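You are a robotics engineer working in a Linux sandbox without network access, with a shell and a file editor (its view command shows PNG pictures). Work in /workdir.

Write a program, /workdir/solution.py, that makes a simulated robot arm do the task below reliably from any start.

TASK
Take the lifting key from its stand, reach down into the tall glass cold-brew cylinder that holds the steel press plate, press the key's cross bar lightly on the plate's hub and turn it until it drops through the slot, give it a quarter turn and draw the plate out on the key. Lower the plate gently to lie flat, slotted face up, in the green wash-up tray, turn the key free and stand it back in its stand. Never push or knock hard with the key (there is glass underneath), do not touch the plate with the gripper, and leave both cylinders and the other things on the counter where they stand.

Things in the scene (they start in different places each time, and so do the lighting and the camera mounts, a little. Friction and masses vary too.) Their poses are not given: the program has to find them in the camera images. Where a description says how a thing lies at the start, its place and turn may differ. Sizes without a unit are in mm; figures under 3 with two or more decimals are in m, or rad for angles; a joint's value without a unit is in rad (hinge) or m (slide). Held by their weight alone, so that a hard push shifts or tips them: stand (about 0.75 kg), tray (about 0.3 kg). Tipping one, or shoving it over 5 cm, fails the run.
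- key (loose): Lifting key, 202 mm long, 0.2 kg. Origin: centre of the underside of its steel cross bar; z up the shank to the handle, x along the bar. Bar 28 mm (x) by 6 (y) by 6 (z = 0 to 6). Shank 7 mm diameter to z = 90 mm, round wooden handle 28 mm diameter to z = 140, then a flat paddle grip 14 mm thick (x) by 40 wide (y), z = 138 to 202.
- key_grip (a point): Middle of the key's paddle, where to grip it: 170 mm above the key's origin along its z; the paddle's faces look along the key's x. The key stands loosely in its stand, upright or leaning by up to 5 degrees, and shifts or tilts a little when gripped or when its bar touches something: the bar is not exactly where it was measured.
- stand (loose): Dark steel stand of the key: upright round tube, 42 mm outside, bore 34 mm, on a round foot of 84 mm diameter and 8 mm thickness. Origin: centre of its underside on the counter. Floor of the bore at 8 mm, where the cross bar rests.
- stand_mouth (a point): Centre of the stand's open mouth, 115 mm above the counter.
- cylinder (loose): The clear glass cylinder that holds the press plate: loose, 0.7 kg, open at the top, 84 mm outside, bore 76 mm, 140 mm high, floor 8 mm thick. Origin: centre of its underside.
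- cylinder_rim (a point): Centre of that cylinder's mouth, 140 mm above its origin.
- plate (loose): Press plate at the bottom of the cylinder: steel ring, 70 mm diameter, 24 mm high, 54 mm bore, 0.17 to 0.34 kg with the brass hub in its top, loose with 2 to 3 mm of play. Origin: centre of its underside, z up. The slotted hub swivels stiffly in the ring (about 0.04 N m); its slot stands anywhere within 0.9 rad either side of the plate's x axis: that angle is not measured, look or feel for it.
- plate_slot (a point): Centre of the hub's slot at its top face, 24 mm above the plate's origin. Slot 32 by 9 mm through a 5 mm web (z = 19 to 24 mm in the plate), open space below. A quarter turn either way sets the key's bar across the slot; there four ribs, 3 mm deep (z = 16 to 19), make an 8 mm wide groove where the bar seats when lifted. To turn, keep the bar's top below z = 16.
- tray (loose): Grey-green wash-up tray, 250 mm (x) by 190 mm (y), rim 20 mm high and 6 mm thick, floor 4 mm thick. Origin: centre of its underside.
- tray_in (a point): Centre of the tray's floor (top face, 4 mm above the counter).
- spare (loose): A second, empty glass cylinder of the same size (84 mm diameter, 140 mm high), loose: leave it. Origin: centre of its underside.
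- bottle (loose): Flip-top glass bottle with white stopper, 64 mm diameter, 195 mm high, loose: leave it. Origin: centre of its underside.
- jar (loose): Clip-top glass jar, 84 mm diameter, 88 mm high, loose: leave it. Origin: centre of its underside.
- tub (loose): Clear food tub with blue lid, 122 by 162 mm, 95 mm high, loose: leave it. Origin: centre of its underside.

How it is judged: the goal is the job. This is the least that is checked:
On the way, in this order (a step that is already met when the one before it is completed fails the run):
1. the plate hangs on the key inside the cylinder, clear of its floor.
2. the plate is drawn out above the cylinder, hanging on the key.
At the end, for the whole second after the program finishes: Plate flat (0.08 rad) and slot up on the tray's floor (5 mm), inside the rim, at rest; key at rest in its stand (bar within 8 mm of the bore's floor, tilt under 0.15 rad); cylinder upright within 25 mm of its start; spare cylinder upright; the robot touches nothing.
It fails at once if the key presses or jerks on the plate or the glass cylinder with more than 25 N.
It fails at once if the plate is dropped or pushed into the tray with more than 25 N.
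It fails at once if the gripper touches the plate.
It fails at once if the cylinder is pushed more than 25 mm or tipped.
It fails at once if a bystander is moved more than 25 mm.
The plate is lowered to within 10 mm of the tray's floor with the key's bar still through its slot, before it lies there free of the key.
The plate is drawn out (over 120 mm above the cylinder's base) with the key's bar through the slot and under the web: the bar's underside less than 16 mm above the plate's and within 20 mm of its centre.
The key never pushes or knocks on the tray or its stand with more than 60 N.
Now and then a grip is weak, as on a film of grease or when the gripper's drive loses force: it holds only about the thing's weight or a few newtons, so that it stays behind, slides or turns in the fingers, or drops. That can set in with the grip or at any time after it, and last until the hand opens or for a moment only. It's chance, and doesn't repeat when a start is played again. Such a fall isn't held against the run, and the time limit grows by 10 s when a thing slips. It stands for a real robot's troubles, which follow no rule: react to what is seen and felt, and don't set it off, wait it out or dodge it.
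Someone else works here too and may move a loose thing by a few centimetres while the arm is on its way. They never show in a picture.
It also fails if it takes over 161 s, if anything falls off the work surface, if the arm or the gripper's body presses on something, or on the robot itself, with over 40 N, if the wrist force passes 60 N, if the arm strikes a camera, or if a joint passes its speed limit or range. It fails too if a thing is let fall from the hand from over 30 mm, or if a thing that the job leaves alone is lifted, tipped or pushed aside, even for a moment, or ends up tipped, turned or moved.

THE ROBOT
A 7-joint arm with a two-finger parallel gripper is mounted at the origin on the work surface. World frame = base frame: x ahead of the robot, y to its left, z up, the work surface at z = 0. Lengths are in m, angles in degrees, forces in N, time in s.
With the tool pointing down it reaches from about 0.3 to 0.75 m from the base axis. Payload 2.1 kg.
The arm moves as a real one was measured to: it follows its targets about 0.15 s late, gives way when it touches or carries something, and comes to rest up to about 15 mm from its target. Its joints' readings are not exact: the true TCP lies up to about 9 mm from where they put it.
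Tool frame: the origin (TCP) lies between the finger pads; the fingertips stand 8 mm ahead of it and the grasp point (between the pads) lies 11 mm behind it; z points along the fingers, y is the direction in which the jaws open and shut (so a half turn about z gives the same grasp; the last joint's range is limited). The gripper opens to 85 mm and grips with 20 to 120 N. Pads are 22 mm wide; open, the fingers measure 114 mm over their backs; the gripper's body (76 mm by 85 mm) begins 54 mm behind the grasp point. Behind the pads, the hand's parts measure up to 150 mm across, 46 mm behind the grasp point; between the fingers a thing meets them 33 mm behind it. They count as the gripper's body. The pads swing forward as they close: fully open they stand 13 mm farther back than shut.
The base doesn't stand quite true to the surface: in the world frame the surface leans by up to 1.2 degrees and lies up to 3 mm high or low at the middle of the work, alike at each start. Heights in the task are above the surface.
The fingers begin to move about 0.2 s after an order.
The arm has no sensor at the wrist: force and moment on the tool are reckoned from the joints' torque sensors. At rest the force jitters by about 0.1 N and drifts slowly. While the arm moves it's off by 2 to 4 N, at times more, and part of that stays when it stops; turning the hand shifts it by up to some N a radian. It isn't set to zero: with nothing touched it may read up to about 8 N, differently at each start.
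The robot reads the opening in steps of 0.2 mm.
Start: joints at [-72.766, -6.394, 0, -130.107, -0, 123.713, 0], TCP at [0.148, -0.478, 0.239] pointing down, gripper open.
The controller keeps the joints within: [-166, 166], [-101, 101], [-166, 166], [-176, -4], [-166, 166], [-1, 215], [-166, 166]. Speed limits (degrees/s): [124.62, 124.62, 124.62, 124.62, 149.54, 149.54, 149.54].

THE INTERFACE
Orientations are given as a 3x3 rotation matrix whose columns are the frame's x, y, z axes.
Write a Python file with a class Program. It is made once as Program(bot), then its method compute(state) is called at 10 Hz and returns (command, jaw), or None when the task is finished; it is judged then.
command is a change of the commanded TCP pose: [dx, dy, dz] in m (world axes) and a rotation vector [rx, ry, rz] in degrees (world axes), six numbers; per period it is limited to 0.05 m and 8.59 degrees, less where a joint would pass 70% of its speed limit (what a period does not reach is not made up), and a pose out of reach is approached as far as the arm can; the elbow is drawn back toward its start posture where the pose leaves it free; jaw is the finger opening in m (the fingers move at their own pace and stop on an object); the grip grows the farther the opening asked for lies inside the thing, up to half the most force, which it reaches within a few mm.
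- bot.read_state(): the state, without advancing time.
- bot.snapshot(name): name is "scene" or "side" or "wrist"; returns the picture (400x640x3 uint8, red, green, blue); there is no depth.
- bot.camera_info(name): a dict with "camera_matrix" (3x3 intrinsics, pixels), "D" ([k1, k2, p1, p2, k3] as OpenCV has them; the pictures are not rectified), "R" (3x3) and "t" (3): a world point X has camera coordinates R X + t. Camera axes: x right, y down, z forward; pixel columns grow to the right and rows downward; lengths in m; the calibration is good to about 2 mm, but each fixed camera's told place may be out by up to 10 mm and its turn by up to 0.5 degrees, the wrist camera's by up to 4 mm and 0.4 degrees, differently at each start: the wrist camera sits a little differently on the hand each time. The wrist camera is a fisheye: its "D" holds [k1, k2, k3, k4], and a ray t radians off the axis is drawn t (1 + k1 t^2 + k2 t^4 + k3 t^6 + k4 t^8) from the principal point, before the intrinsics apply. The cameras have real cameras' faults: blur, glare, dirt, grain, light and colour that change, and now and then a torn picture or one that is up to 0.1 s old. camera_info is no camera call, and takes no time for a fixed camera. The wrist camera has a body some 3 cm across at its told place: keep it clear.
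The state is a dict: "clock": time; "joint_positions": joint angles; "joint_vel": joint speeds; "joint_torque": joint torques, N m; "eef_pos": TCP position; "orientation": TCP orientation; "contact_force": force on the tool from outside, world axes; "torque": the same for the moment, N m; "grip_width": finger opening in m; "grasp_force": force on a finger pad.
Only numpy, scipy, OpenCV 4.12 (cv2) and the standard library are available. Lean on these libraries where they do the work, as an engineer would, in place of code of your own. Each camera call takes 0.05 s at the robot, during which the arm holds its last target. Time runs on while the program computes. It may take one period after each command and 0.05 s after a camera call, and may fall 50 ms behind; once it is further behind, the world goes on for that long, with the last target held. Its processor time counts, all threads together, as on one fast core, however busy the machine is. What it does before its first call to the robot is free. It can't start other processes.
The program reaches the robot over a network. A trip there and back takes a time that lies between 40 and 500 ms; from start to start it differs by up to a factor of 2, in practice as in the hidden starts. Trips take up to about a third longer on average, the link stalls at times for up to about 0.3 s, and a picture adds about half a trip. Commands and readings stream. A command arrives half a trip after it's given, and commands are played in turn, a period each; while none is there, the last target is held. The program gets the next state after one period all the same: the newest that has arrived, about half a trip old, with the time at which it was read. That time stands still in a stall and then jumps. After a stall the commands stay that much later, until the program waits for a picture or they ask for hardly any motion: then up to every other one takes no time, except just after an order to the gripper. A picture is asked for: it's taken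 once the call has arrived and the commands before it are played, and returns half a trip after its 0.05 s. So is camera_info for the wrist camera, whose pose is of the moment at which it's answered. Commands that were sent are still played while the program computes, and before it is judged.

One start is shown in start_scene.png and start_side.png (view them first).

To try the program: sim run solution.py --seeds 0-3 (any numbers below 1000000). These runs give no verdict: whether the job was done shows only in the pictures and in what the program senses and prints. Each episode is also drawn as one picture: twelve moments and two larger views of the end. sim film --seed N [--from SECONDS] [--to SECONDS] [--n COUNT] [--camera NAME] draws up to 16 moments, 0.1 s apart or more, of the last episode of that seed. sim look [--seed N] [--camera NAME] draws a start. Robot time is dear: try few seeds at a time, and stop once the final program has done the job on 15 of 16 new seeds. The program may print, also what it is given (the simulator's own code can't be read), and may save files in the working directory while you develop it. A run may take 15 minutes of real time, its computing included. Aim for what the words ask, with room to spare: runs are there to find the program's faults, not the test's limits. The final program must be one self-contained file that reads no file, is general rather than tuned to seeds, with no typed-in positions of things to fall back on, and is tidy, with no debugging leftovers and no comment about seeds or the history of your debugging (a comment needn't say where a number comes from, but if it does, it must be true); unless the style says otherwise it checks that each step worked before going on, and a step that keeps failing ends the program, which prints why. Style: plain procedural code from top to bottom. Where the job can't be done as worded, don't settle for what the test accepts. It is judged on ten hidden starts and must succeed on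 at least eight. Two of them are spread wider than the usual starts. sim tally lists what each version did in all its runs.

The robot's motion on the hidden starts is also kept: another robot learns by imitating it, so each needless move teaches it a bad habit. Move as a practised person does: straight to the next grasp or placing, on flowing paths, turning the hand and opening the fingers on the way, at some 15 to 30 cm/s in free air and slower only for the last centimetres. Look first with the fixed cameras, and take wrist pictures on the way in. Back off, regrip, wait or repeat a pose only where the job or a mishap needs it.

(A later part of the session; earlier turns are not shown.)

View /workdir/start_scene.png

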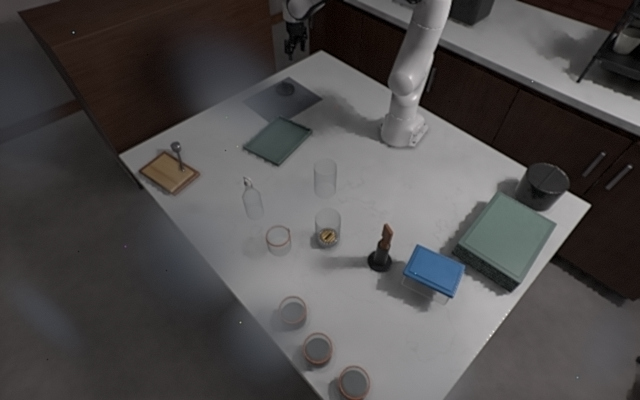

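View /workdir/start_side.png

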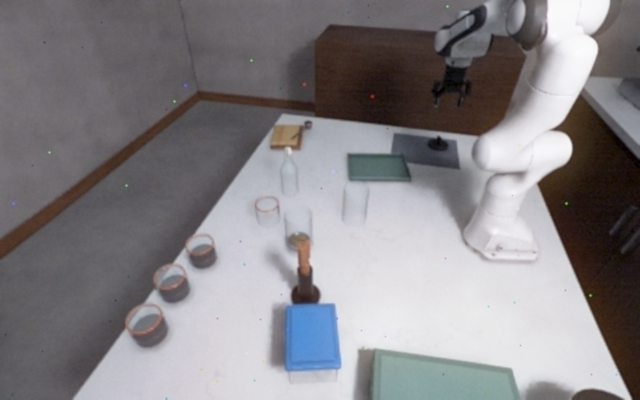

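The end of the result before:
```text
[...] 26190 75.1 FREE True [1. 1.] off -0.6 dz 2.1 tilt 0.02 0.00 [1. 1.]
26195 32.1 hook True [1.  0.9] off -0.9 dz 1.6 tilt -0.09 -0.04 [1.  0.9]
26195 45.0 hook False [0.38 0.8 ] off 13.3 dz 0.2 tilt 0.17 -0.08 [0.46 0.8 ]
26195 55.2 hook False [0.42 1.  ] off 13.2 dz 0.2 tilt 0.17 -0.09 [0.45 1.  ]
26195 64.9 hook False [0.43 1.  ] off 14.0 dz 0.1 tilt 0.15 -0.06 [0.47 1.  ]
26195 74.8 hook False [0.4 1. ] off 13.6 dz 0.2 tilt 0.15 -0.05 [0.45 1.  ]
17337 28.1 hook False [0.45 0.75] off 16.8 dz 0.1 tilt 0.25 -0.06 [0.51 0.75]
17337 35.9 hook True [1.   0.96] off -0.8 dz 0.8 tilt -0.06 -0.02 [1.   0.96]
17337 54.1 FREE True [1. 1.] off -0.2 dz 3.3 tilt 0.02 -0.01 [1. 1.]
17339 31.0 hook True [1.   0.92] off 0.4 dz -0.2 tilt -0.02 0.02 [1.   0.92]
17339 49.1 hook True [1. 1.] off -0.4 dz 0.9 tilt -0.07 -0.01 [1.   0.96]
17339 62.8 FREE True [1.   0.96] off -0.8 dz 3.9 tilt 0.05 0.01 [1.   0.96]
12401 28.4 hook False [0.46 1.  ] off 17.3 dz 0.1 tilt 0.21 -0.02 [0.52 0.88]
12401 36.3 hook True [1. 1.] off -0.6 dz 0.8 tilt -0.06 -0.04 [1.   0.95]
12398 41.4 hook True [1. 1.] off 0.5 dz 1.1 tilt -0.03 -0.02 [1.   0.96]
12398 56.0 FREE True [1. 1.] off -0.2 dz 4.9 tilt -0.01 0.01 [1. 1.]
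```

```bash
cd /workdir && grep -n "r_7393" dev/runs.log; awk '/r_7393/{f=1} f{print} /Stopped/{if(f) exit}' dev/runs.log | cut -c1-220
```

```text
1915:    /workdir/data/r_7393.pkl
    /workdir/data/r_7393.pkl
    8.1 the key in its stand [488.5 395.1   1.8   0.  -25.9   6.6] [491.6 395.2   9.8 357.6 -21.7 -19.8] True err [-1.8  0.9 -1.4 -3.3  9.  12.7]
    11.0 grip [ -2.    0.2  -1.8 -15.3   0.   -1.3] 0.013 58.818
    14.4 in hand [-0.3  5.3  2.1  0.  16.6  0.2] 0.76
    14.4 the hub [ 458.4  209.4   33.1 1530.5  -25.9    6.6] True err [-8.8  5.8  2.1 -1.2 -9.2 -0.9]
    17.8 bar [ 0.   0.6  0.   0.   4.2 -0.3] 0.964
    17.8 the hub [  460.8   209.4    35.  -1624.9   -25.9     6.6] True err [ 1.6  0.1 -1.8  3.8 -7.9 -1. ]
    19.7 feel [-0.4  0.4  1.3 -3.9  3.6  1.3] 3.193
    20.5 feel [-0.4  0.4  5.3 -4.1  3.6  1.2] 4.007
    22.3 dropped True [-2.3  0.3  3.2 62.4  1.9  4.9] -0.717 -0.003
    26.4 the slot [  460.5   203.4    31.7 -1645.    -25.9     6.6] True err [-1.4 -0.4 -0.1 -1.6  1.8  9.9]
    26.7 miss along/across 5.486 0.797 88.771
    29.5 homed [ 0.3  0.4  0.6  0.  -0.9  0.6] 0.0
    31.9 the plate hanging [  459.8   202.3    52.8 -1659.7   -34.3    13.9] True err [-1.1 -1.6 -0.9 -2.7 -2.3 -1.6]
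    At 32.0 s: the key moves in the fingers.
    Taking a fresh grip at the stand.
    37.6 the slot [  462.4   207.7    31.7 -1678.7   -25.9     6.6] True err [ 1.3  1.3  0.8 -2.1  7.1 -6.8]
    37.8 miss along/across -3.116 0.264 -1.827
    39.5 homed [ 1.2 -1.1  1.5  1.5 -2.5  3.2]
    41.7 bar [ 0.  -0.3  0.   0.  -2.2 -0.2] 1.0
    41.7 the plate resting [  461.4   207.7    35.7 -1740.6   -25.9     6.6] True err [-0.1 -1.   1.1 -2.1 -5.3  2. ]
    45.4 bar [ 0.7 -0.1  0.   0.  -0.5 -4.3] 0.893
    45.4 the stand [494.8 396.2   2.7   0.   12.9 -19. ] True err [-12.5   3.   -5.9  -2.1   9.9  17.4]
    47.7 mouth True [ 0.3 -3.7  2.6  1.  -8.4 -4.6] -1.466
    50.4 floor True [  1.2   0.4   3.2  -0.2  -5.5 -11.4] 0.637
    53.2 the key in its stand [494.3 397.5   2.8   0.    2.4 -21.3] [497.3 394.5  10.8 620.3 -27.8 -65.1] True err [  4.9  -2.3   6.    2.3 -13.7 -10.3]
    55.7 grip [-4.7  2.6 -4.7 -6.8 20.4 22.6] 0.013 58.494
    59.1 in hand [ -0.2  -5.1   4.5   0.  -37.9   0. ] 0.896
    59.1 the hub [  462.4   204.6    30.6 -1673.6     2.4   -21.3] True err [-11.    7.4   0.9   0.2   5.9   6. ]
    61.7 bar [-0.8  0.1  0.   0.   0.6  5.6] 0.821
    61.7 the hub [  461.8   206.4    33.8 -1665.1     2.4   -21.3] True err [ 3.   0.2 -2.3 -1.  -2.8  1.4]
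    63.5 feel [ 0.7 -1.6  3.2  2.8 -3.3 -4.1] 3.508
    65.7 dropped True [-1.2 -0.3  2.6 -5.9 -5.8 -1.5] 0.26 -0.001
    69.9 the slot [  463.    209.9    32.5 -1635.8     2.4   -21.3] True err [  2.9  -0.7  -2.2   3.5  -6.  -15.8]
    70.1 miss along/across -4.329 -2.185 -88.43
    71.2 homed [ 0.3 -0.2  1.4 -5.2 -5.1  7.7] 0.0
    73.6 the plate resting [  465.8   217.2    38.9 -1696.1     2.4   -21.3] True err [-0.3  0.1 -0.9  1.9 -8.5 12.4]
    73.7 off 7.166
    77.0 the slot [  463.8   211.2    32.5 -1752.5     2.4   -21.3] True err [ 2.9  2.3  0.8 -0.7 -3.4  6.6]
    77.2 miss along/across 1.422 -1.869 -96.647
    80.6 homed [ 0.8  0.3  0.5 -7.4 -0.7  2.5] 1.1
    82.9 the plate resting [  462.2   207.6    40.2 -1836.5     2.4   -21.3] True err [-2.2 -2.2 -0.8 14.8 -3.7  4.9]
    83.0 off -1.359
    86.4 the slot [  464.4   209.9    32.5 -1790.5     2.4   -21.3] True err [ 3.3  2.1  1.2 -6.4  1.3 -0.8]
    86.5 miss along/across 3.898 -1.914 -91.811
    88.2 homed [ 0.7  0.1 -0.8  1.5 -2.1  3.9] 0.5
    90.6 the plate resting [  463.1   207.     39.8 -1851.2     2.4   -21.3] True err [-1.8 -2.2 -0.4 -3.8 -5.9  7.7]
    90.7 off -0.689
    94.2 the slot [  464.6   209.4    32.5 -1790.6     2.4   -21.3] True err [ 2.7  2.1  1.1  0.8 -0.7  1.6]
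    94.4 miss along/across 3.129 -1.912 -90.054
    96.0 homed [ 0.7  0.2 -0.4 -0.7 -1.7  2.5] -0.6
    98.3 the plate resting [  463.2   206.6    41.  -1825.4     2.4   -21.3] True err [-1.6 -2.3 -0.3 -0.4 -5.2  5.6]
    98.4 off -0.551
    101.8 the slot [  465.2   210.1    32.5 -1789.5     2.4   -21.3] True err [ 2.8  2.1  1.2 -1.1  0.1 -0.4]
    102.0 miss along/across 1.879 -1.891 -89.878
    104.0 homed [ 0.6  0.3  0.2  0.  -1.8  2.5] -1.7
    106.3 the plate hanging [  461.4   204.4    53.7 -1838.3   -15.4   -23.1] True err [-2.  -2.6 -0.8 -0.8 -5.4  5.6]
    106.4 off -3.558
    Stopped: the bar does not seat in the groove.
```

```bash
cd /workdir && grep -E "^ +[0-9]\.[0-9] the key in its stand" dev/runs.log | tail -44 | cut -c1-130; grep -E "the stand \[" dev/runs.log | tail -30 | cut -c1-100
```

```text
    8.6 the key in its stand [675.5  78.   -1.7   0.   -8.8 -39.4] [674.4  72.9   6.3 412.3 -50.3 -35.4] True err [-1.2  2.9 -1.4 
    7.8 the key in its stand [463.6 214.7  -3.4   0.    5.2 -36.3] [ 460.6  211.7    4.6 2675.1  -11.4  -18.7] True err [-1.3  2.1
    8.6 the key in its stand [496.8 355.1   2.6   0.  -14.9 -46.1] [497.  353.2  10.6  22.8 -29.  -52.4] True err [ 4.1  5.3 -3.1 
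    7.5 the key in its stand [523.3 162.   -1.4   0.   -3.4 -33.6] [ 521.2  159.6    6.6 2584.4  -27.9  -23.1] True err [ 1.1  3.2
    7.5 the key in its stand [672.5  79.7  -3.2   0.  -11.1 -16.3] [671.5  83.1   4.8 405.5  12.  -15. ] True err [  7.3  -1.6  -4
    8.0 the key in its stand [533.6 286.6  -2.1   0.   10.7 -13.6] [ 532.   284.5    5.9 2539.7   -4.5   -4.2] True err [  7.4   6
    6.6 the key in its stand [424.9  20.4  -2.7   0.    8.6 -10.6] [425.   20.1   5.3  64.6   8.6 -12. ] False err [ 1.   0.9 -3.3
    7.9 the key in its stand [424.6  19.   -2.7   0.    5.9 -10.5] [424.7  18.7   5.3  64.6   6.2 -11.3] False err [ 1.   2.2 -3. 
    9.0 the key in its stand [424.7  18.9  -2.9   0.    5.9 -10.7] [424.7  18.7   5.1  64.2   6.2 -11.3] True err [ 0.9  2.4 -3.  
    8.0 the key in its stand [513.3 170.5  -4.9   0.    7.  -22.7] [510.7 167.3   3.1 188.6 -23.2  -7.5] True err [-0.2  3.1 -3.  
    9.2 the key in its stand [533.9 286.2  -2.2   0.   10.  -10.5] [ 532.8  284.2    5.8 2542.1   -5.2   -6.2] True err [  7.4   6
    9.5 the key in its stand [513.2 170.5  -5.    0.    7.  -22.8] [510.4 166.9   3.  190.4 -25.9  -6. ] True err [ 0.4  3.1 -3.  
    9.7 the key in its stand [459.8 355.2  -3.5   0.    6.4  -6.9] [ 460.1  353.4    4.5 2872.6  -11.9   -6.8] False err [  5.9   
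    7.6 the key in its stand [494.9 216.3  -1.    0.   16.8 -22.8] [494.4 213.6   7.  486.3   0.6 -19.6] True err [-0.1  3.5 -3.1 
    7.5 the key in its stand [424.8  20.3  -2.7   0.    7.7 -10. ] [424.9  19.7   5.3  65.5   6.9 -11.8] True err [ 1.2  0.9 -3.3 
    7.7 the key in its stand [513.2 170.5  -5.1   0.    6.9 -22.7] [510.5 167.    2.9 189.5 -25.9  -6.5] True err [ 0.2  3.2 -3.  
    8.4 the key in its stand [459.9 355.4  -3.5   0.    5.7  -7.5] [ 460.2  353.5    4.5 2871.2  -11.4   -7.4] True err [  5.7   7
    7.7 the key in its stand [494.6 216.2  -0.5   0.   17.5 -23.5] [494.1 213.2   7.5 480.7  -1.6 -19.2] True err [-0.1  3.4 -3.1 
    7.6 the key in its stand [494.9 216.2  -1.    0.   16.2 -22.6] [494.3 213.9   7.  484.7   2.4 -19. ] True err [-0.1  3.4 -3.1 
    7.6 the key in its stand [586.4 169.9   3.    0.    2.2 -14.5] [586.3 165.9  11.  582.2 -25.3 -10.9] True err [  4.6   5.   -3
    7.8 the key in its stand [609.7 123.    1.2   0.   -0.  -19.1] [ 609.   120.3    9.2 2763.2  -15.2  -17.5] True err [  6.7   3
    7.4 the key in its stand [514.7 364.6  -9.9   0.   74.9   9.5] [512.6 372.5  -1.9 928.5 147.7  38.6] False err [-1.9  2.5 -1.7
    8.6 the key in its stand [513.1 362.7   1.1   0.   71.   21.3] [ 509.8  367.1    9.1 1030.4  106.9   62.5] False err [ 0.  -0.
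    9.7 the key in its stand [513.1 366.4   4.5   0.   67.6  28.4] [ 511.6  372.    12.5 1529.   115.9   54.4] False err [ 1.8 -2.
    7.4 the key in its stand [586.1 171.1   2.    0.   -2.8 -10.8] [586.4 168.3  10.  580.2 -19.9 -11. ] True err [  4.8   4.8  -2
    7.7 the key in its stand [609.3 122.3   2.9   0.   -1.3 -18.5] [ 608.9  118.9   10.9 2767.   -20.5  -18.4] True err [  6.6   3
    7.8 the key in its stand [602.5 249.1   6.3   0.   16.5 -33.9] [601.2 246.4  14.3 542.6  -9.3 -26.5] True err [-1.9  2.3 -1.3 
    7.6 the key in its stand [502.5 212.9   0.5   0.   11.5 -14.3] [502.1 212.1   8.5   3.9  10.6 -11.8] True err [ 1.1  3.6 -3.2 
    7.4 the key in its stand [586.3 170.4   1.9   0.   -3.3 -12.9] [586.9 167.    9.9 583.5 -25.1 -14.4] True err [ 3.9  4.8 -2.7 
    8.0 the key in its stand [609.3 122.1   3.    0.   -1.3 -18.5] [ 608.4  119.1   11.  2767.5  -18.8  -16.1] True err [  6.    3
    8.1 the key in its stand [502.4 212.7   0.5   0.    9.3 -12. ] [502.1 212.    8.5   3.    9.8 -11.6] True err [ 1.1  3.8 -3.3 
    8.8 the key in its stand [528.2 278.4   1.8   0.   16.7 -27.3] [525.1 275.9   9.8  68.3   0.8  -4.8] True err [  7.6   6.   -4
    7.5 the key in its stand [602.5 251.1   4.4   0.   16.9 -33.2] [601.2 248.3  12.4 607.9 -11.  -24.8] True err [-1.9  2.7 -1.8 
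    8.0 the key in its stand [528.5 278.5   1.9   0.   15.8 -26.8] [525.9 276.3   9.9  70.    3.6  -8.8] True err [  7.5   6.1  -4
    7.8 the key in its stand [488.5 394.9   2.7   0.  -24.7   4.5] [491.3 395.2  10.7 354.1 -19.8 -19.2] True err [  5.8   5.3  -3
    8.0 the key in its stand [540.9 148.5  -0.4   0.    6.8 -14.6] [540.6 146.8   7.6 195.    2.   -9.4] True err [ 2.2  3.9 -3.4 
    8.1 the key in its stand [488.5 395.1   1.8   0.  -25.9   6.6] [491.6 395.2   9.8 357.6 -21.7 -19.8] True err [-1.8  0.9 -1.4 
    7.7 the key in its stand [540.9 148.4  -0.8   0.    1.7 -10.8] [541.  146.7   7.2 192.9   0.1 -10.8] True err [ 2.2  4.  -3.4 
    8.7 the key in its stand [385.1 212.5  -1.1   0.   21.8 -21. ] [ 384.5  211.3    6.9 3041.9   18.7  -20.9] True err [ 2.5  1.4
    8.0 the key in its stand [400.3 343.4   0.2   0.   22.8 -16.3] [399.5 339.1   8.2 318.8  -7.1  -5.9] True err [ 2.3  2.5 -2.8 
    68.1 the stand [599.  249.    5.4   0.    2.2  -4.3] False err [-6.5 -6.2 -3.9  3.7 -9.4  1.8]
    69.1 the stand [599.  249.    5.3   0.    2.2  -4.2] False err [ -6.   -7.5  -3.9   4.2 -13.1   
    70.9 the stand [598.8 249.5   5.7   0.    2.1 -13.5] False err [ -4.1  -5.9  -3.6   6.5 -17.5  -
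    71.8 the stand [598.7 249.9   5.8   0.    2.2 -13.6] False err [ -4.1  -5.7  -3.8   5.2 -17.7  -
    72.8 the stand [598.6 249.9   5.8   0.    1.9 -13.8] False err [ -4.   -5.8  -3.9   4.  -17.8  -
    74.4 the stand [598.8 249.4   5.8   0.    1.9 -13.3] False err [ -3.2  -2.5  -2.    3.9 -15.2 -1
    75.4 the stand [598.6 249.9   5.8   0.    1.6 -13.6] False err [ -3.3  -2.4  -2.    3.2 -15.2  -
    76.4 the stand [598.6 249.8   5.9   0.    1.7 -13.6] False err [ -3.3  -2.4  -2.1   2.5 -15.3  -
    78.0 the stand [598.8 249.7   5.7   0.    1.9  -8.3] False err [ -0.8  -0.6  -1.7   1.4 -13.5 -1
    79.0 the stand [598.6 249.8   5.8   0.    1.5  -8.4] False err [ -0.8  -0.5  -1.6   1.  -13.5 -1
    80.0 the stand [598.6 249.8   5.8   0.    1.5  -8.5] False err [ -0.8  -0.5  -1.6   0.6 -13.5 -1
    81.6 the stand [598.7 249.8   5.8   0.    1.7  -8.7] False err [ -0.2  -0.1  -1.6  -0.6 -13.  -1
    82.5 the stand [598.7 249.7   5.7   0.    1.9 -13.5] False err [ -0.2  -0.1  -1.6  -0.8 -13.  -1
    83.5 the stand [598.6 249.8   5.6   0.    1.7  -8.6] False err [ -0.2  -0.1  -1.6  -1.  -13.  -1
    85.1 the stand [598.6 249.7   5.7   0.    1.9  -8.5] False err [ -0.   -0.   -1.6  -1.1 -12.8 -1
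    86.1 the stand [598.6 249.7   5.6   0.    2.   -8.6] False err [ -0.   -0.   -1.6  -1.1 -12.8 -1
    87.0 the stand [598.6 249.7   5.6   0.    2.   -8.6] False err [ -0.   -0.   -1.6  -1.  -12.8 -1
    88.6 the stand [598.6 249.7   5.7   0.    1.9  -8.5] False err [ -0.   -0.   -1.6  -0.3 -12.7 -1
    89.6 the stand [598.6 249.7   5.7   0.    1.9  -8.5] False err [ -0.   -0.   -1.6  -0.3 -12.7 -1
    90.5 the stand [598.6 249.7   5.7   0.    1.9  -8.5] False err [ -0.   -0.   -1.6  -0.3 -12.7 -1
    94.0 the stand [587.6 169.4   1.7   0.   10.4 -22. ] True err [-7.  -2.7 -3.6 -3.3 -4.3  2.8]
    80.3 the stand [611.6 122.2   3.3   0.   15.  -24.1] True err [-8.2 -1.9 -4.3 -7.3  0.1  0.2]
    91.1 the stand [510.4 204.3   0.3   0.    6.3 -22.2] True err [ 1.1  2.6 -3.  -2.8  0.5  0.5]
    73.8 the stand [599.6 247.    5.2   0.   -2.4 -25.9] True err [ -5.9  -6.4  -2.8   4.2 -11.    2
    95.0 the stand [530.3 279.5   2.5   0.    9.3 -25.6] True err [ -6.6  -1.9  -3.1 -13.3 -14.8  -4
    88.6 the stand [546.2 147.8  -0.6   0.   10.2 -20.2] True err [-16.6  -1.5  -3.7   6.1  16.    1
    45.4 the stand [494.8 396.2   2.7   0.   12.9 -19. ] True err [-12.5   3.   -5.9  -2.1   9.9  17
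    51.0 the stand [546.4 147.8  -0.6   0.   11.6 -15.5] True err [-7.8 -3.1 -4.2 -4.2 -7.8  1.9]
    51.4 the stand [384.6 213.4  -1.2   0.   30.4 -16.5] True err [-12.6  -0.7  -2.9   9.6   8.8  -4
    54.9 the stand [407.9 348.6  -0.3   0.  -12.  -54.4] True err [-9.2  4.1 -4.4  3.2  5.   8.1]
```

```bash
cd /workdir && export OMP_NUM_THREADS=1; cat dev/ins.py; python3 dev/ins.py 7393,26.4,31.9,69.9,73.6,77.0,82.9,86.4,90.6,101.8,106.3
```

View /workdir/pics/x.png

```text
import sys;sys.path.insert(0,'/workdir/dev')
from show import *
exec(open('/workdir/dev/re.txt').read())
L=[]
for spec in sys.argv[1:]:
    f,*ts=spec.split(',');ts=[float(t) for t in ts]
    log=pickle.load(open(f'/workdir/data/r_{f}.pkl','rb'))[0];done=set()
    for name,v,a,r in views(f):
        if name=='see_hub' and any(abs(v.t-t)<.35 for t in ts) and v.t not in done:
            done.add(v.t)
            key=v.covers[1][1];hub=r[0]
            c=project(v.cam,hub[:3]).astype(int);h=40;S=6
            im=v.raw[c[1]-h:c[1]+h,c[0]-h:c[0]+h].astype(np.float32);im=(im*200/np.percentile(im,92)).clip(0,255).astype(np.uint8)
            im=cv2.resize(im[...,::-1],None,fx=S,fy=S,interpolation=cv2.INTER_CUBIC);im0=im.copy()
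            for part,p,col in((HANDLE,key,(255,255,0)),(BAR,key,(0,0,255)),(SLOT,hub,(0,255,0)),(HUB,hub,(0,255,0)),(SHANK,key,(255,0,0))):
                cv2.polylines(im,[np.round((hull(v.cam,part,p)[1]-c+h+.5)*S-.5).astype(np.int32)],True,col,1)
            cv2.putText(im0,'%s %.1f'%(f,v.t),(2,14),0,.5,(0,0,255),1)
            L.append(np.vstack([im0,im]))
mosaic(L,4)
```

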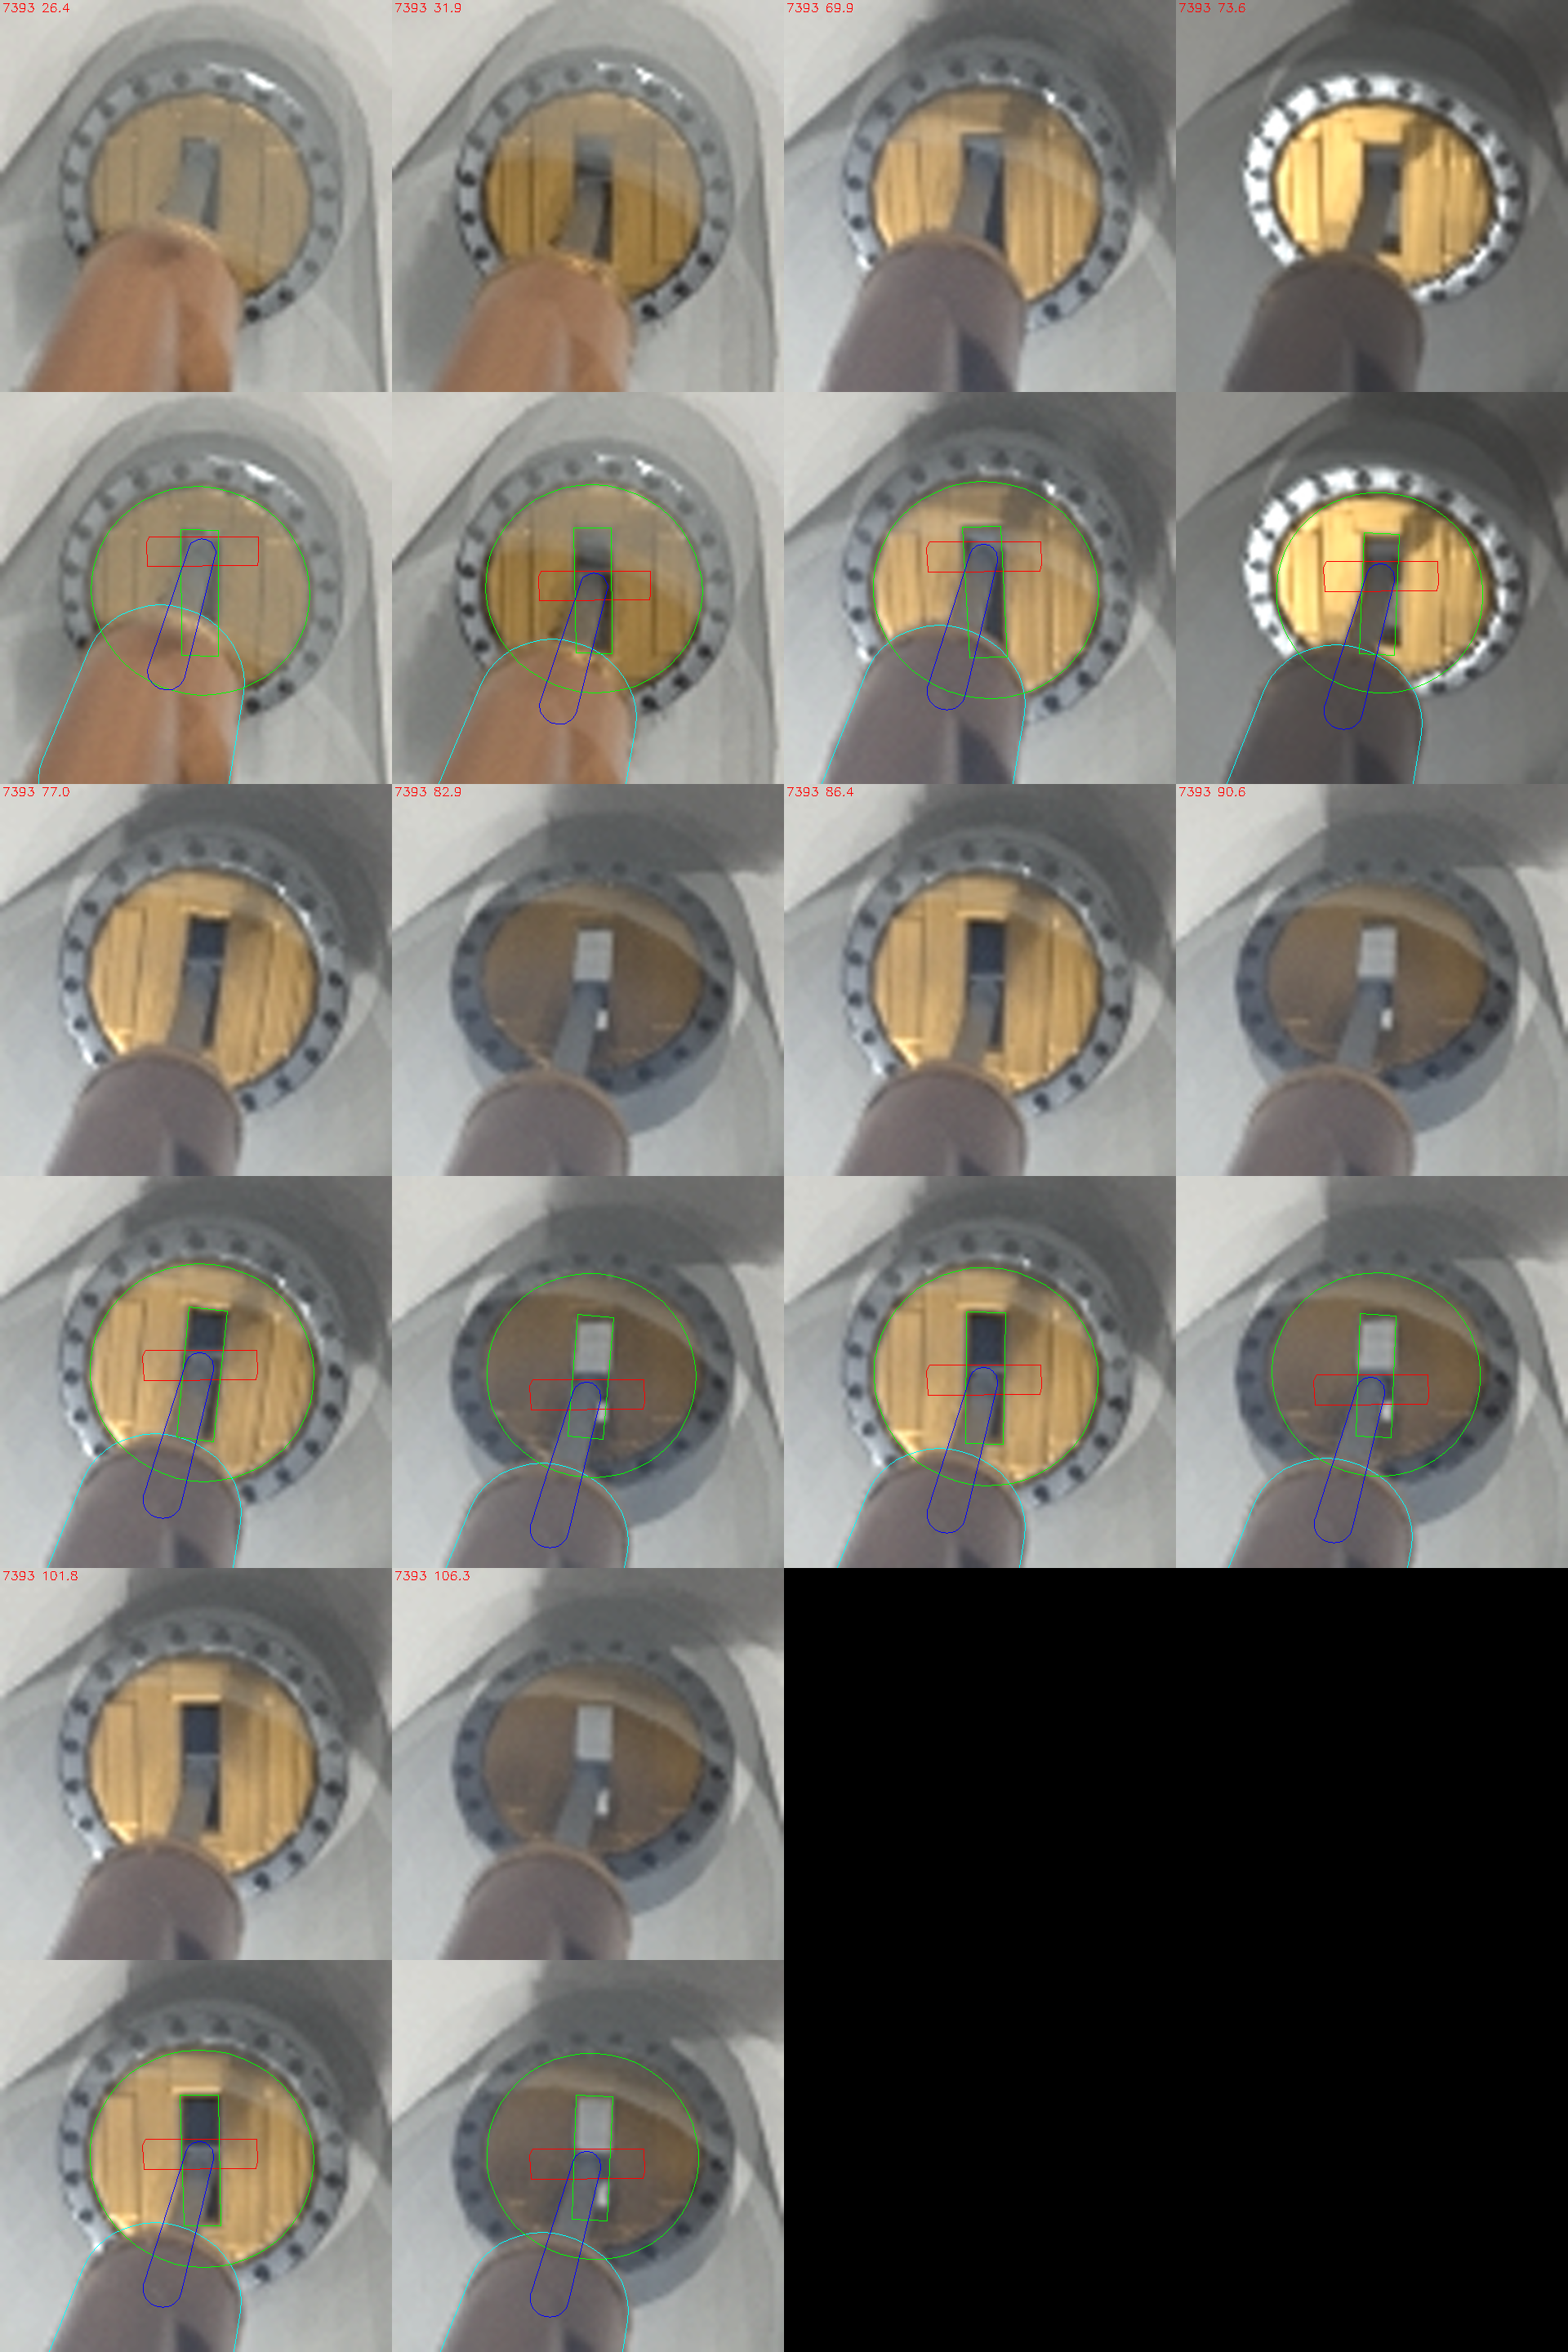

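```bash
cd /workdir && export OMP_NUM_THREADS=1; cat dev/tr.py; python3 dev/tr.py 7393 83 99 2
```

```text
import pickle,sys;sys.path.insert(0,'/workdir')
from solution import *
np.set_printoptions(precision=2,suppress=True,linewidth=220,sign=' ',floatmode='fixed')
f,a,b=sys.argv[1],float(sys.argv[2]),float(sys.argv[3]);n=int(sys.argv[4]) if len(sys.argv)>4 else 1
log,pics,calls=pickle.load(open(f'/workdir/data/r_{f}.pkl','rb'));p0=None
for i,(s,r,aim,key,sent) in enumerate(log):
    if a<=s['clock']<=b and i%n==0:
        arm=SimpleNamespace(state=s,key=key,aim=aim);w=where(arm);c=pose_of(sent@steered(arm),aim[3])
        if p0 is None:p0=w;q0=s['joint_positions'];az=np.arctan2(w[1],w[0]);R=matrix(pose([0,0],0,-az))[:3,:3];print(q0,w)
        print('%.2f'%s['clock'],'aim',R@(aim-p0)[:3]*1e3,'cmd',R@(c-p0)[:3]*1e3,'is',R@(w-p0)[:3]*1e3,s['joint_positions']-q0,s['contact_force'][2:])
[  26.74   -3.72   -0.92 -132.98   -2.73  131.08  -52.87] [ 0.46  0.21  0.04 -0.17 -0.01 -0.02]
83.21 aim [ 2.13  0.99 -7.99] cmd [ 8.12  5.29 -8.20] is [ 0.00  0.00  0.00] [ 0.00  0.00  0.00  0.00  0.00  0.00  0.00] [-4.32]
83.42 aim [  1.51   0.85 -15.00] cmd [  8.03   5.39 -15.22] is [-0.00  0.00 -0.00] [ 0.00  0.00 -0.00 -0.00  0.00  0.00 -0.00] [-4.54]
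83.62 aim [  1.36   0.82 -16.74] cmd [  8.53   5.58 -16.96] is [-0.53 -0.01 -0.41] [ 0.00  0.00  0.00 -0.05 -0.00  0.00  0.00] [-2.77]
83.83 aim [  1.36   0.82 -16.74] cmd [ 10.06   5.76 -16.98] is [-2.02  0.32 -6.86] [-0.00  0.12 -0.00 -1.02  0.00  1.27 -0.00] [-4.21]
84.02 aim [  1.36   0.82 -17.96] cmd [ 10.93   5.70 -18.24] is [ -2.30   0.64 -13.84] [-0.00  0.68  0.00 -1.53  0.00  2.35  0.12] [-2.95]
84.22 aim [  1.36   0.82 -20.97] cmd [ 11.52   5.44 -21.28] is [ -2.35   1.15 -19.92] [ 0.00  1.27  0.04 -1.83  0.00  3.21  0.60] [-2.33]
84.41 aim [  1.36   0.82 -23.99] cmd [ 12.25   5.32 -24.29] is [ -1.56   1.36 -20.53] [-0.00  1.37  0.05 -1.83  0.00  3.39  0.91] [-2.14]
84.62 aim [  1.36   0.82 -27.00] cmd [ 12.69   5.18 -27.30] is [ -0.79   1.47 -20.35] [ 0.00  1.37  0.06 -1.83  0.00  3.50  1.23] [-2.43]
84.80 aim [  1.36   0.82 -30.02] cmd [ 12.92   4.96 -30.32] is [ -0.27   1.53 -21.38] [ 0.00  1.52  0.06 -1.83  0.00  3.68  1.36] [-2.14]
85.02 aim [  1.36   0.82 -31.02] cmd [  8.64   4.50 -28.80] is [  1.20   1.58 -24.15] [-0.01  1.93  0.06 -1.83  0.00  4.17  1.37] [ 0.13]
85.22 aim [  1.36   0.82 -30.24] cmd [  2.76   4.02 -22.58] is [  1.37   1.62 -26.05] [-0.01  2.18  0.05 -1.83  0.00  4.38  1.37] [-0.47]
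85.41 aim [  1.36   0.82 -30.24] cmd [  2.76   4.02 -22.58] is [  1.84   1.67 -29.02] [-0.02  2.59  0.06 -1.83  0.00  4.74  1.37] [-0.09]
85.61 aim [  1.36   0.82 -30.24] cmd [  2.76   4.02 -22.58] is [  2.15   1.56 -31.96] [-0.04  2.98  0.06 -1.83  0.00  5.07  1.37] [-0.87]
86.65 aim [  4.07   0.41 -28.47] cmd [  0.44   3.12 -22.42] is [  5.25   1.39 -29.06] [-0.06  3.01  0.06 -1.35  0.00  4.79  1.37] [-0.62]
86.85 aim [  2.78  -0.66 -27.71] cmd [ -0.85   2.05 -21.66] is [  5.26   1.38 -29.06] [-0.06  3.01  0.06 -1.35  0.00  4.79  1.37] [-0.83]
87.04 aim [  2.60  -0.80 -26.80] cmd [ -0.67   1.88 -20.61] is [  5.25   1.38 -29.06] [-0.06  3.01  0.06 -1.35  0.00  4.79  1.37] [-0.86]
87.25 aim [  2.60  -0.80 -25.74] cmd [  0.33   1.72 -19.02] is [  5.22   1.25 -29.07] [-0.07  3.01  0.06 -1.35  0.00  4.79  1.41] [-0.73]
87.43 aim [  2.60  -0.80 -25.74] cmd [ -0.22   1.43 -18.56] is [  4.67   0.53 -29.19] [-0.15  3.01  0.06 -1.35  0.00  4.72  1.90] [-0.47]
87.65 aim [  2.60  -0.80 -25.74] cmd [ -0.60   1.36 -17.99] is [  4.00  -0.32 -28.84] [-0.25  2.95  0.06 -1.35  0.00  4.59  2.44] [-0.46]
87.83 aim [  2.60  -0.80 -25.74] cmd [ -0.72   1.41 -17.60] is [  3.77  -0.51 -28.03] [-0.27  2.84  0.06 -1.35  0.00  4.48  2.53] [-0.81]
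88.03 aim [  2.60  -0.80 -25.74] cmd [ -0.93   1.42 -17.37] is [  3.53  -0.78 -27.05] [-0.29  2.78  0.06 -1.23  0.00  4.23  2.64] [-1.23]
88.24 aim [  2.60  -0.80 -25.15] cmd [ -0.99   1.47 -16.64] is [  3.30  -1.03 -26.54] [-0.31  2.71  0.06 -1.22  0.00  4.14  2.82] [-1.29]
88.42 aim [  2.60  -0.80 -23.81] cmd [ -1.08   1.58 -15.29] is [  3.19  -1.12 -25.98] [-0.32  2.64  0.06 -1.22  0.00  4.07  2.88] [-1.19]
88.64 aim [  2.60  -0.80 -22.46] cmd [ -1.21   1.63 -13.94] is [  3.15  -1.13 -25.56] [-0.32  2.58  0.06 -1.22  0.00  4.02  2.93] [-1.06]
88.83 aim [  2.60  -0.80 -21.12] cmd [ -1.37   1.68 -12.59] is [  3.12  -1.16 -25.35] [-0.33  2.55  0.06 -1.22  0.00  4.00  2.99] [-1.16]
89.01 aim [  2.60  -0.80 -15.68] cmd [-1.49  1.69 -7.14] is [  3.07  -1.18 -24.64] [-0.33  2.47  0.06 -1.20  0.00  3.90  2.99] [-1.10]
89.25 aim [ 2.60 -0.80 -6.07] cmd [-1.53  1.82  2.48] is [  2.90  -1.25 -22.82] [-0.33  2.28  0.06 -1.13  0.00  3.63  2.99] [-2.94]
89.45 aim [ 2.60 -0.80  0.76] cmd [-1.55  1.94  9.31] is [  2.78  -1.27 -22.74] [-0.33  2.27  0.06 -1.12  0.00  3.60  2.99] [-2.93]
89.64 aim [ 2.60 -0.80  0.76] cmd [-1.55  1.94  9.31] is [  2.52  -1.34 -21.73] [-0.33  2.20  0.06 -1.02  0.00  3.37  2.99] [-4.07]
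89.82 aim [ 2.48 -0.78 -0.97] cmd [ 8.74  2.95 -0.47] is [  1.97  -1.59 -16.59] [-0.33  1.77  0.06 -0.63  0.00  2.43  2.99] [-3.83]
90.88 aim [ 1.99 -0.69 -7.99] cmd [ 9.26  3.64 -7.49] is [-0.01 -2.09  0.41] [-0.33  0.09  0.08  0.20  0.00 -0.19  2.99] [-3.21]
91.08 aim [  1.50  -0.60 -15.00] cmd [  9.17   3.97 -14.51] is [-0.01 -2.08  0.41] [-0.33  0.09  0.08  0.20  0.00 -0.19  2.99] [-3.06]
91.28 aim [  1.38  -0.58 -16.74] cmd [  9.59   4.23 -16.24] is [-0.26 -2.08  0.23] [-0.33  0.09  0.08  0.17  0.00 -0.19  2.99] [-2.36]
91.47 aim [  1.38  -0.58 -16.74] cmd [ 10.77   4.45 -16.27] is [-1.39 -1.43 -5.50] [-0.33  0.19  0.12 -0.70  0.00  0.97  2.99] [-0.40]
91.67 aim [  1.38  -0.58 -16.74] cmd [ 11.53   4.27 -16.31] is [ -1.54  -0.67 -12.73] [-0.33  0.73  0.17 -1.27  0.00  2.15  2.99] [-1.32]
91.88 aim [  1.38  -0.58 -19.47] cmd [ 11.85   4.14 -19.07] is [ -1.37  -0.40 -18.75] [-0.33  1.31  0.18 -1.59  0.00  3.04  2.99] [-3.06]
92.07 aim [  1.38  -0.58 -22.48] cmd [ 12.29   4.10 -22.09] is [ -0.62  -0.15 -19.76] [-0.33  1.46  0.20 -1.60  0.00  3.26  2.99] [-2.72]
92.26 aim [  1.38  -0.58 -25.49] cmd [ 12.60   3.91 -25.10] is [  0.06  -0.02 -19.61] [-0.33  1.46  0.21 -1.60  0.00  3.35  2.99] [-2.44]
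92.47 aim [  1.38  -0.58 -28.51] cmd [ 12.71   3.72 -28.11] is [  0.39   0.00 -19.78] [-0.33  1.49  0.21 -1.60  0.00  3.42  2.99] [-2.70]
92.67 aim [  1.38  -0.58 -31.24] cmd [ 12.69   3.57 -30.85] is [  1.02   0.10 -22.30] [-0.33  1.84  0.21 -1.60  0.00  3.76  2.99] [-1.94]
92.87 aim [  1.38  -0.58 -30.46] cmd [  2.39   2.84 -22.64] is [  1.72   0.18 -24.16] [-0.33  2.10  0.21 -1.60  0.00  4.04  2.99] [-0.67]
93.04 aim [  1.38  -0.58 -30.24] cmd [  2.39   2.72 -22.03] is [  2.10   0.25 -26.05] [-0.33  2.36  0.21 -1.60  0.00  4.28  2.99] [-0.73]
93.28 aim [  1.38  -0.58 -30.24] cmd [  2.39   2.72 -22.03] is [  2.51   0.36 -29.83] [-0.33  2.85  0.21 -1.63  0.00  4.73  2.99] [-1.28]
94.40 aim [  3.68  -0.68 -28.60] cmd [  0.17   1.65 -21.96] is [  4.72   0.21 -29.09] [-0.35  3.03  0.21 -1.31  0.00  4.69  2.99] [-3.46]
94.57 aim [  1.96  -2.16 -27.32] cmd [ -1.53   0.18 -20.68] is [  4.73   0.22 -29.09] [-0.35  3.03  0.21 -1.31  0.00  4.69  2.99] [-3.20]
94.80 aim [  1.87  -2.24 -26.27] cmd [ -0.84   0.07 -19.34] is [  4.72   0.21 -29.09] [-0.35  3.03  0.21 -1.31  0.00  4.69  2.99] [-3.31]
94.97 aim [  1.87  -2.24 -25.74] cmd [ -0.25   0.04 -18.59] is [  4.72   0.21 -29.09] [-0.35  3.03  0.21 -1.31  0.00  4.69  2.99] [-3.34]
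95.20 aim [  1.87  -2.24 -25.74] cmd [ -1.01  -0.45 -18.11] is [  3.96  -0.83 -28.92] [-0.46  2.98  0.21 -1.31  0.00  4.56  2.94] [-2.73]
95.39 aim [  1.87  -2.24 -25.74] cmd [ -1.36  -0.42 -17.82] is [  3.18  -1.83 -27.75] [-0.56  2.81  0.21 -1.32  0.00  4.33  2.86] [-3.00]
95.59 aim [  1.87  -2.24 -25.74] cmd [ -1.42  -0.35 -17.62] is [  3.06  -1.88 -26.91] [-0.56  2.69  0.21 -1.31  0.00  4.23  2.86] [-2.98]
95.80 aim [  1.87  -2.24 -25.74] cmd [ -1.74  -0.50 -17.39] is [  2.98  -1.99 -26.69] [-0.57  2.66  0.21 -1.31  0.00  4.19  2.85] [-2.85]
96.00 aim [  1.87  -2.24 -25.15] cmd [ -1.66  -0.43 -16.59] is [  2.63  -2.39 -26.15] [-0.61  2.58  0.21 -1.31  0.00  4.09  2.80] [-2.68]
96.20 aim [  1.87  -2.24 -23.81] cmd [ -1.71  -0.26 -15.25] is [  2.51  -2.48 -25.70] [-0.62  2.52  0.21 -1.31  0.00  4.03  2.78] [-2.28]
96.40 aim [  1.87  -2.24 -22.46] cmd [ -1.86  -0.24 -13.90] is [  2.49  -2.49 -25.59] [-0.62  2.51  0.21 -1.31  0.00  4.01  2.77] [-2.59]
96.57 aim [  1.87  -2.24 -21.12] cmd [ -2.05  -0.18 -12.55] is [  2.40  -2.58 -25.36] [-0.63  2.47  0.21 -1.31  0.00  3.98  2.75] [-2.35]
96.78 aim [  1.87  -2.24 -15.67] cmd [-2.11 -0.01 -7.11] is [  2.29  -2.64 -24.51] [-0.63  2.37  0.21 -1.30  0.00  3.87  2.74] [-1.61]
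96.99 aim [ 1.87 -2.24 -6.07] cmd [-2.16  0.13  2.51] is [  2.20  -2.70 -22.94] [-0.63  2.20  0.21 -1.25  0.00  3.65  2.73] [-1.25]
97.17 aim [ 1.87 -2.24  0.76] cmd [-2.20  0.23  9.34] is [  2.00  -2.72 -22.28] [-0.63  2.12  0.21 -1.23  0.00  3.54  2.73] [-2.64]
97.37 aim [ 1.87 -2.24  0.76] cmd [-2.20  0.23  9.34] is [  1.91  -2.75 -21.94] [-0.63  2.10  0.21 -1.19  0.00  3.45  2.72] [-3.15]
97.58 aim [ 1.82 -2.13 -0.97] cmd [ 8.10  1.40 -0.45] is [  1.41  -3.06 -15.78] [-0.63  1.60  0.21 -0.71  0.00  2.34  2.70] [-4.82]
98.61 aim [ 1.59 -1.69 -7.99] cmd [ 8.77  2.50 -7.48] is [-0.50 -3.73  0.46] [-0.63 -0.03  0.21  0.05  0.00 -0.14  2.62] [-4.20]
98.82 aim [  1.37  -1.24 -15.00] cmd [  8.92   3.20 -14.49] is [-0.51 -3.73  0.46] [-0.63 -0.03  0.21  0.05  0.00 -0.14  2.62] [-3.99]
```

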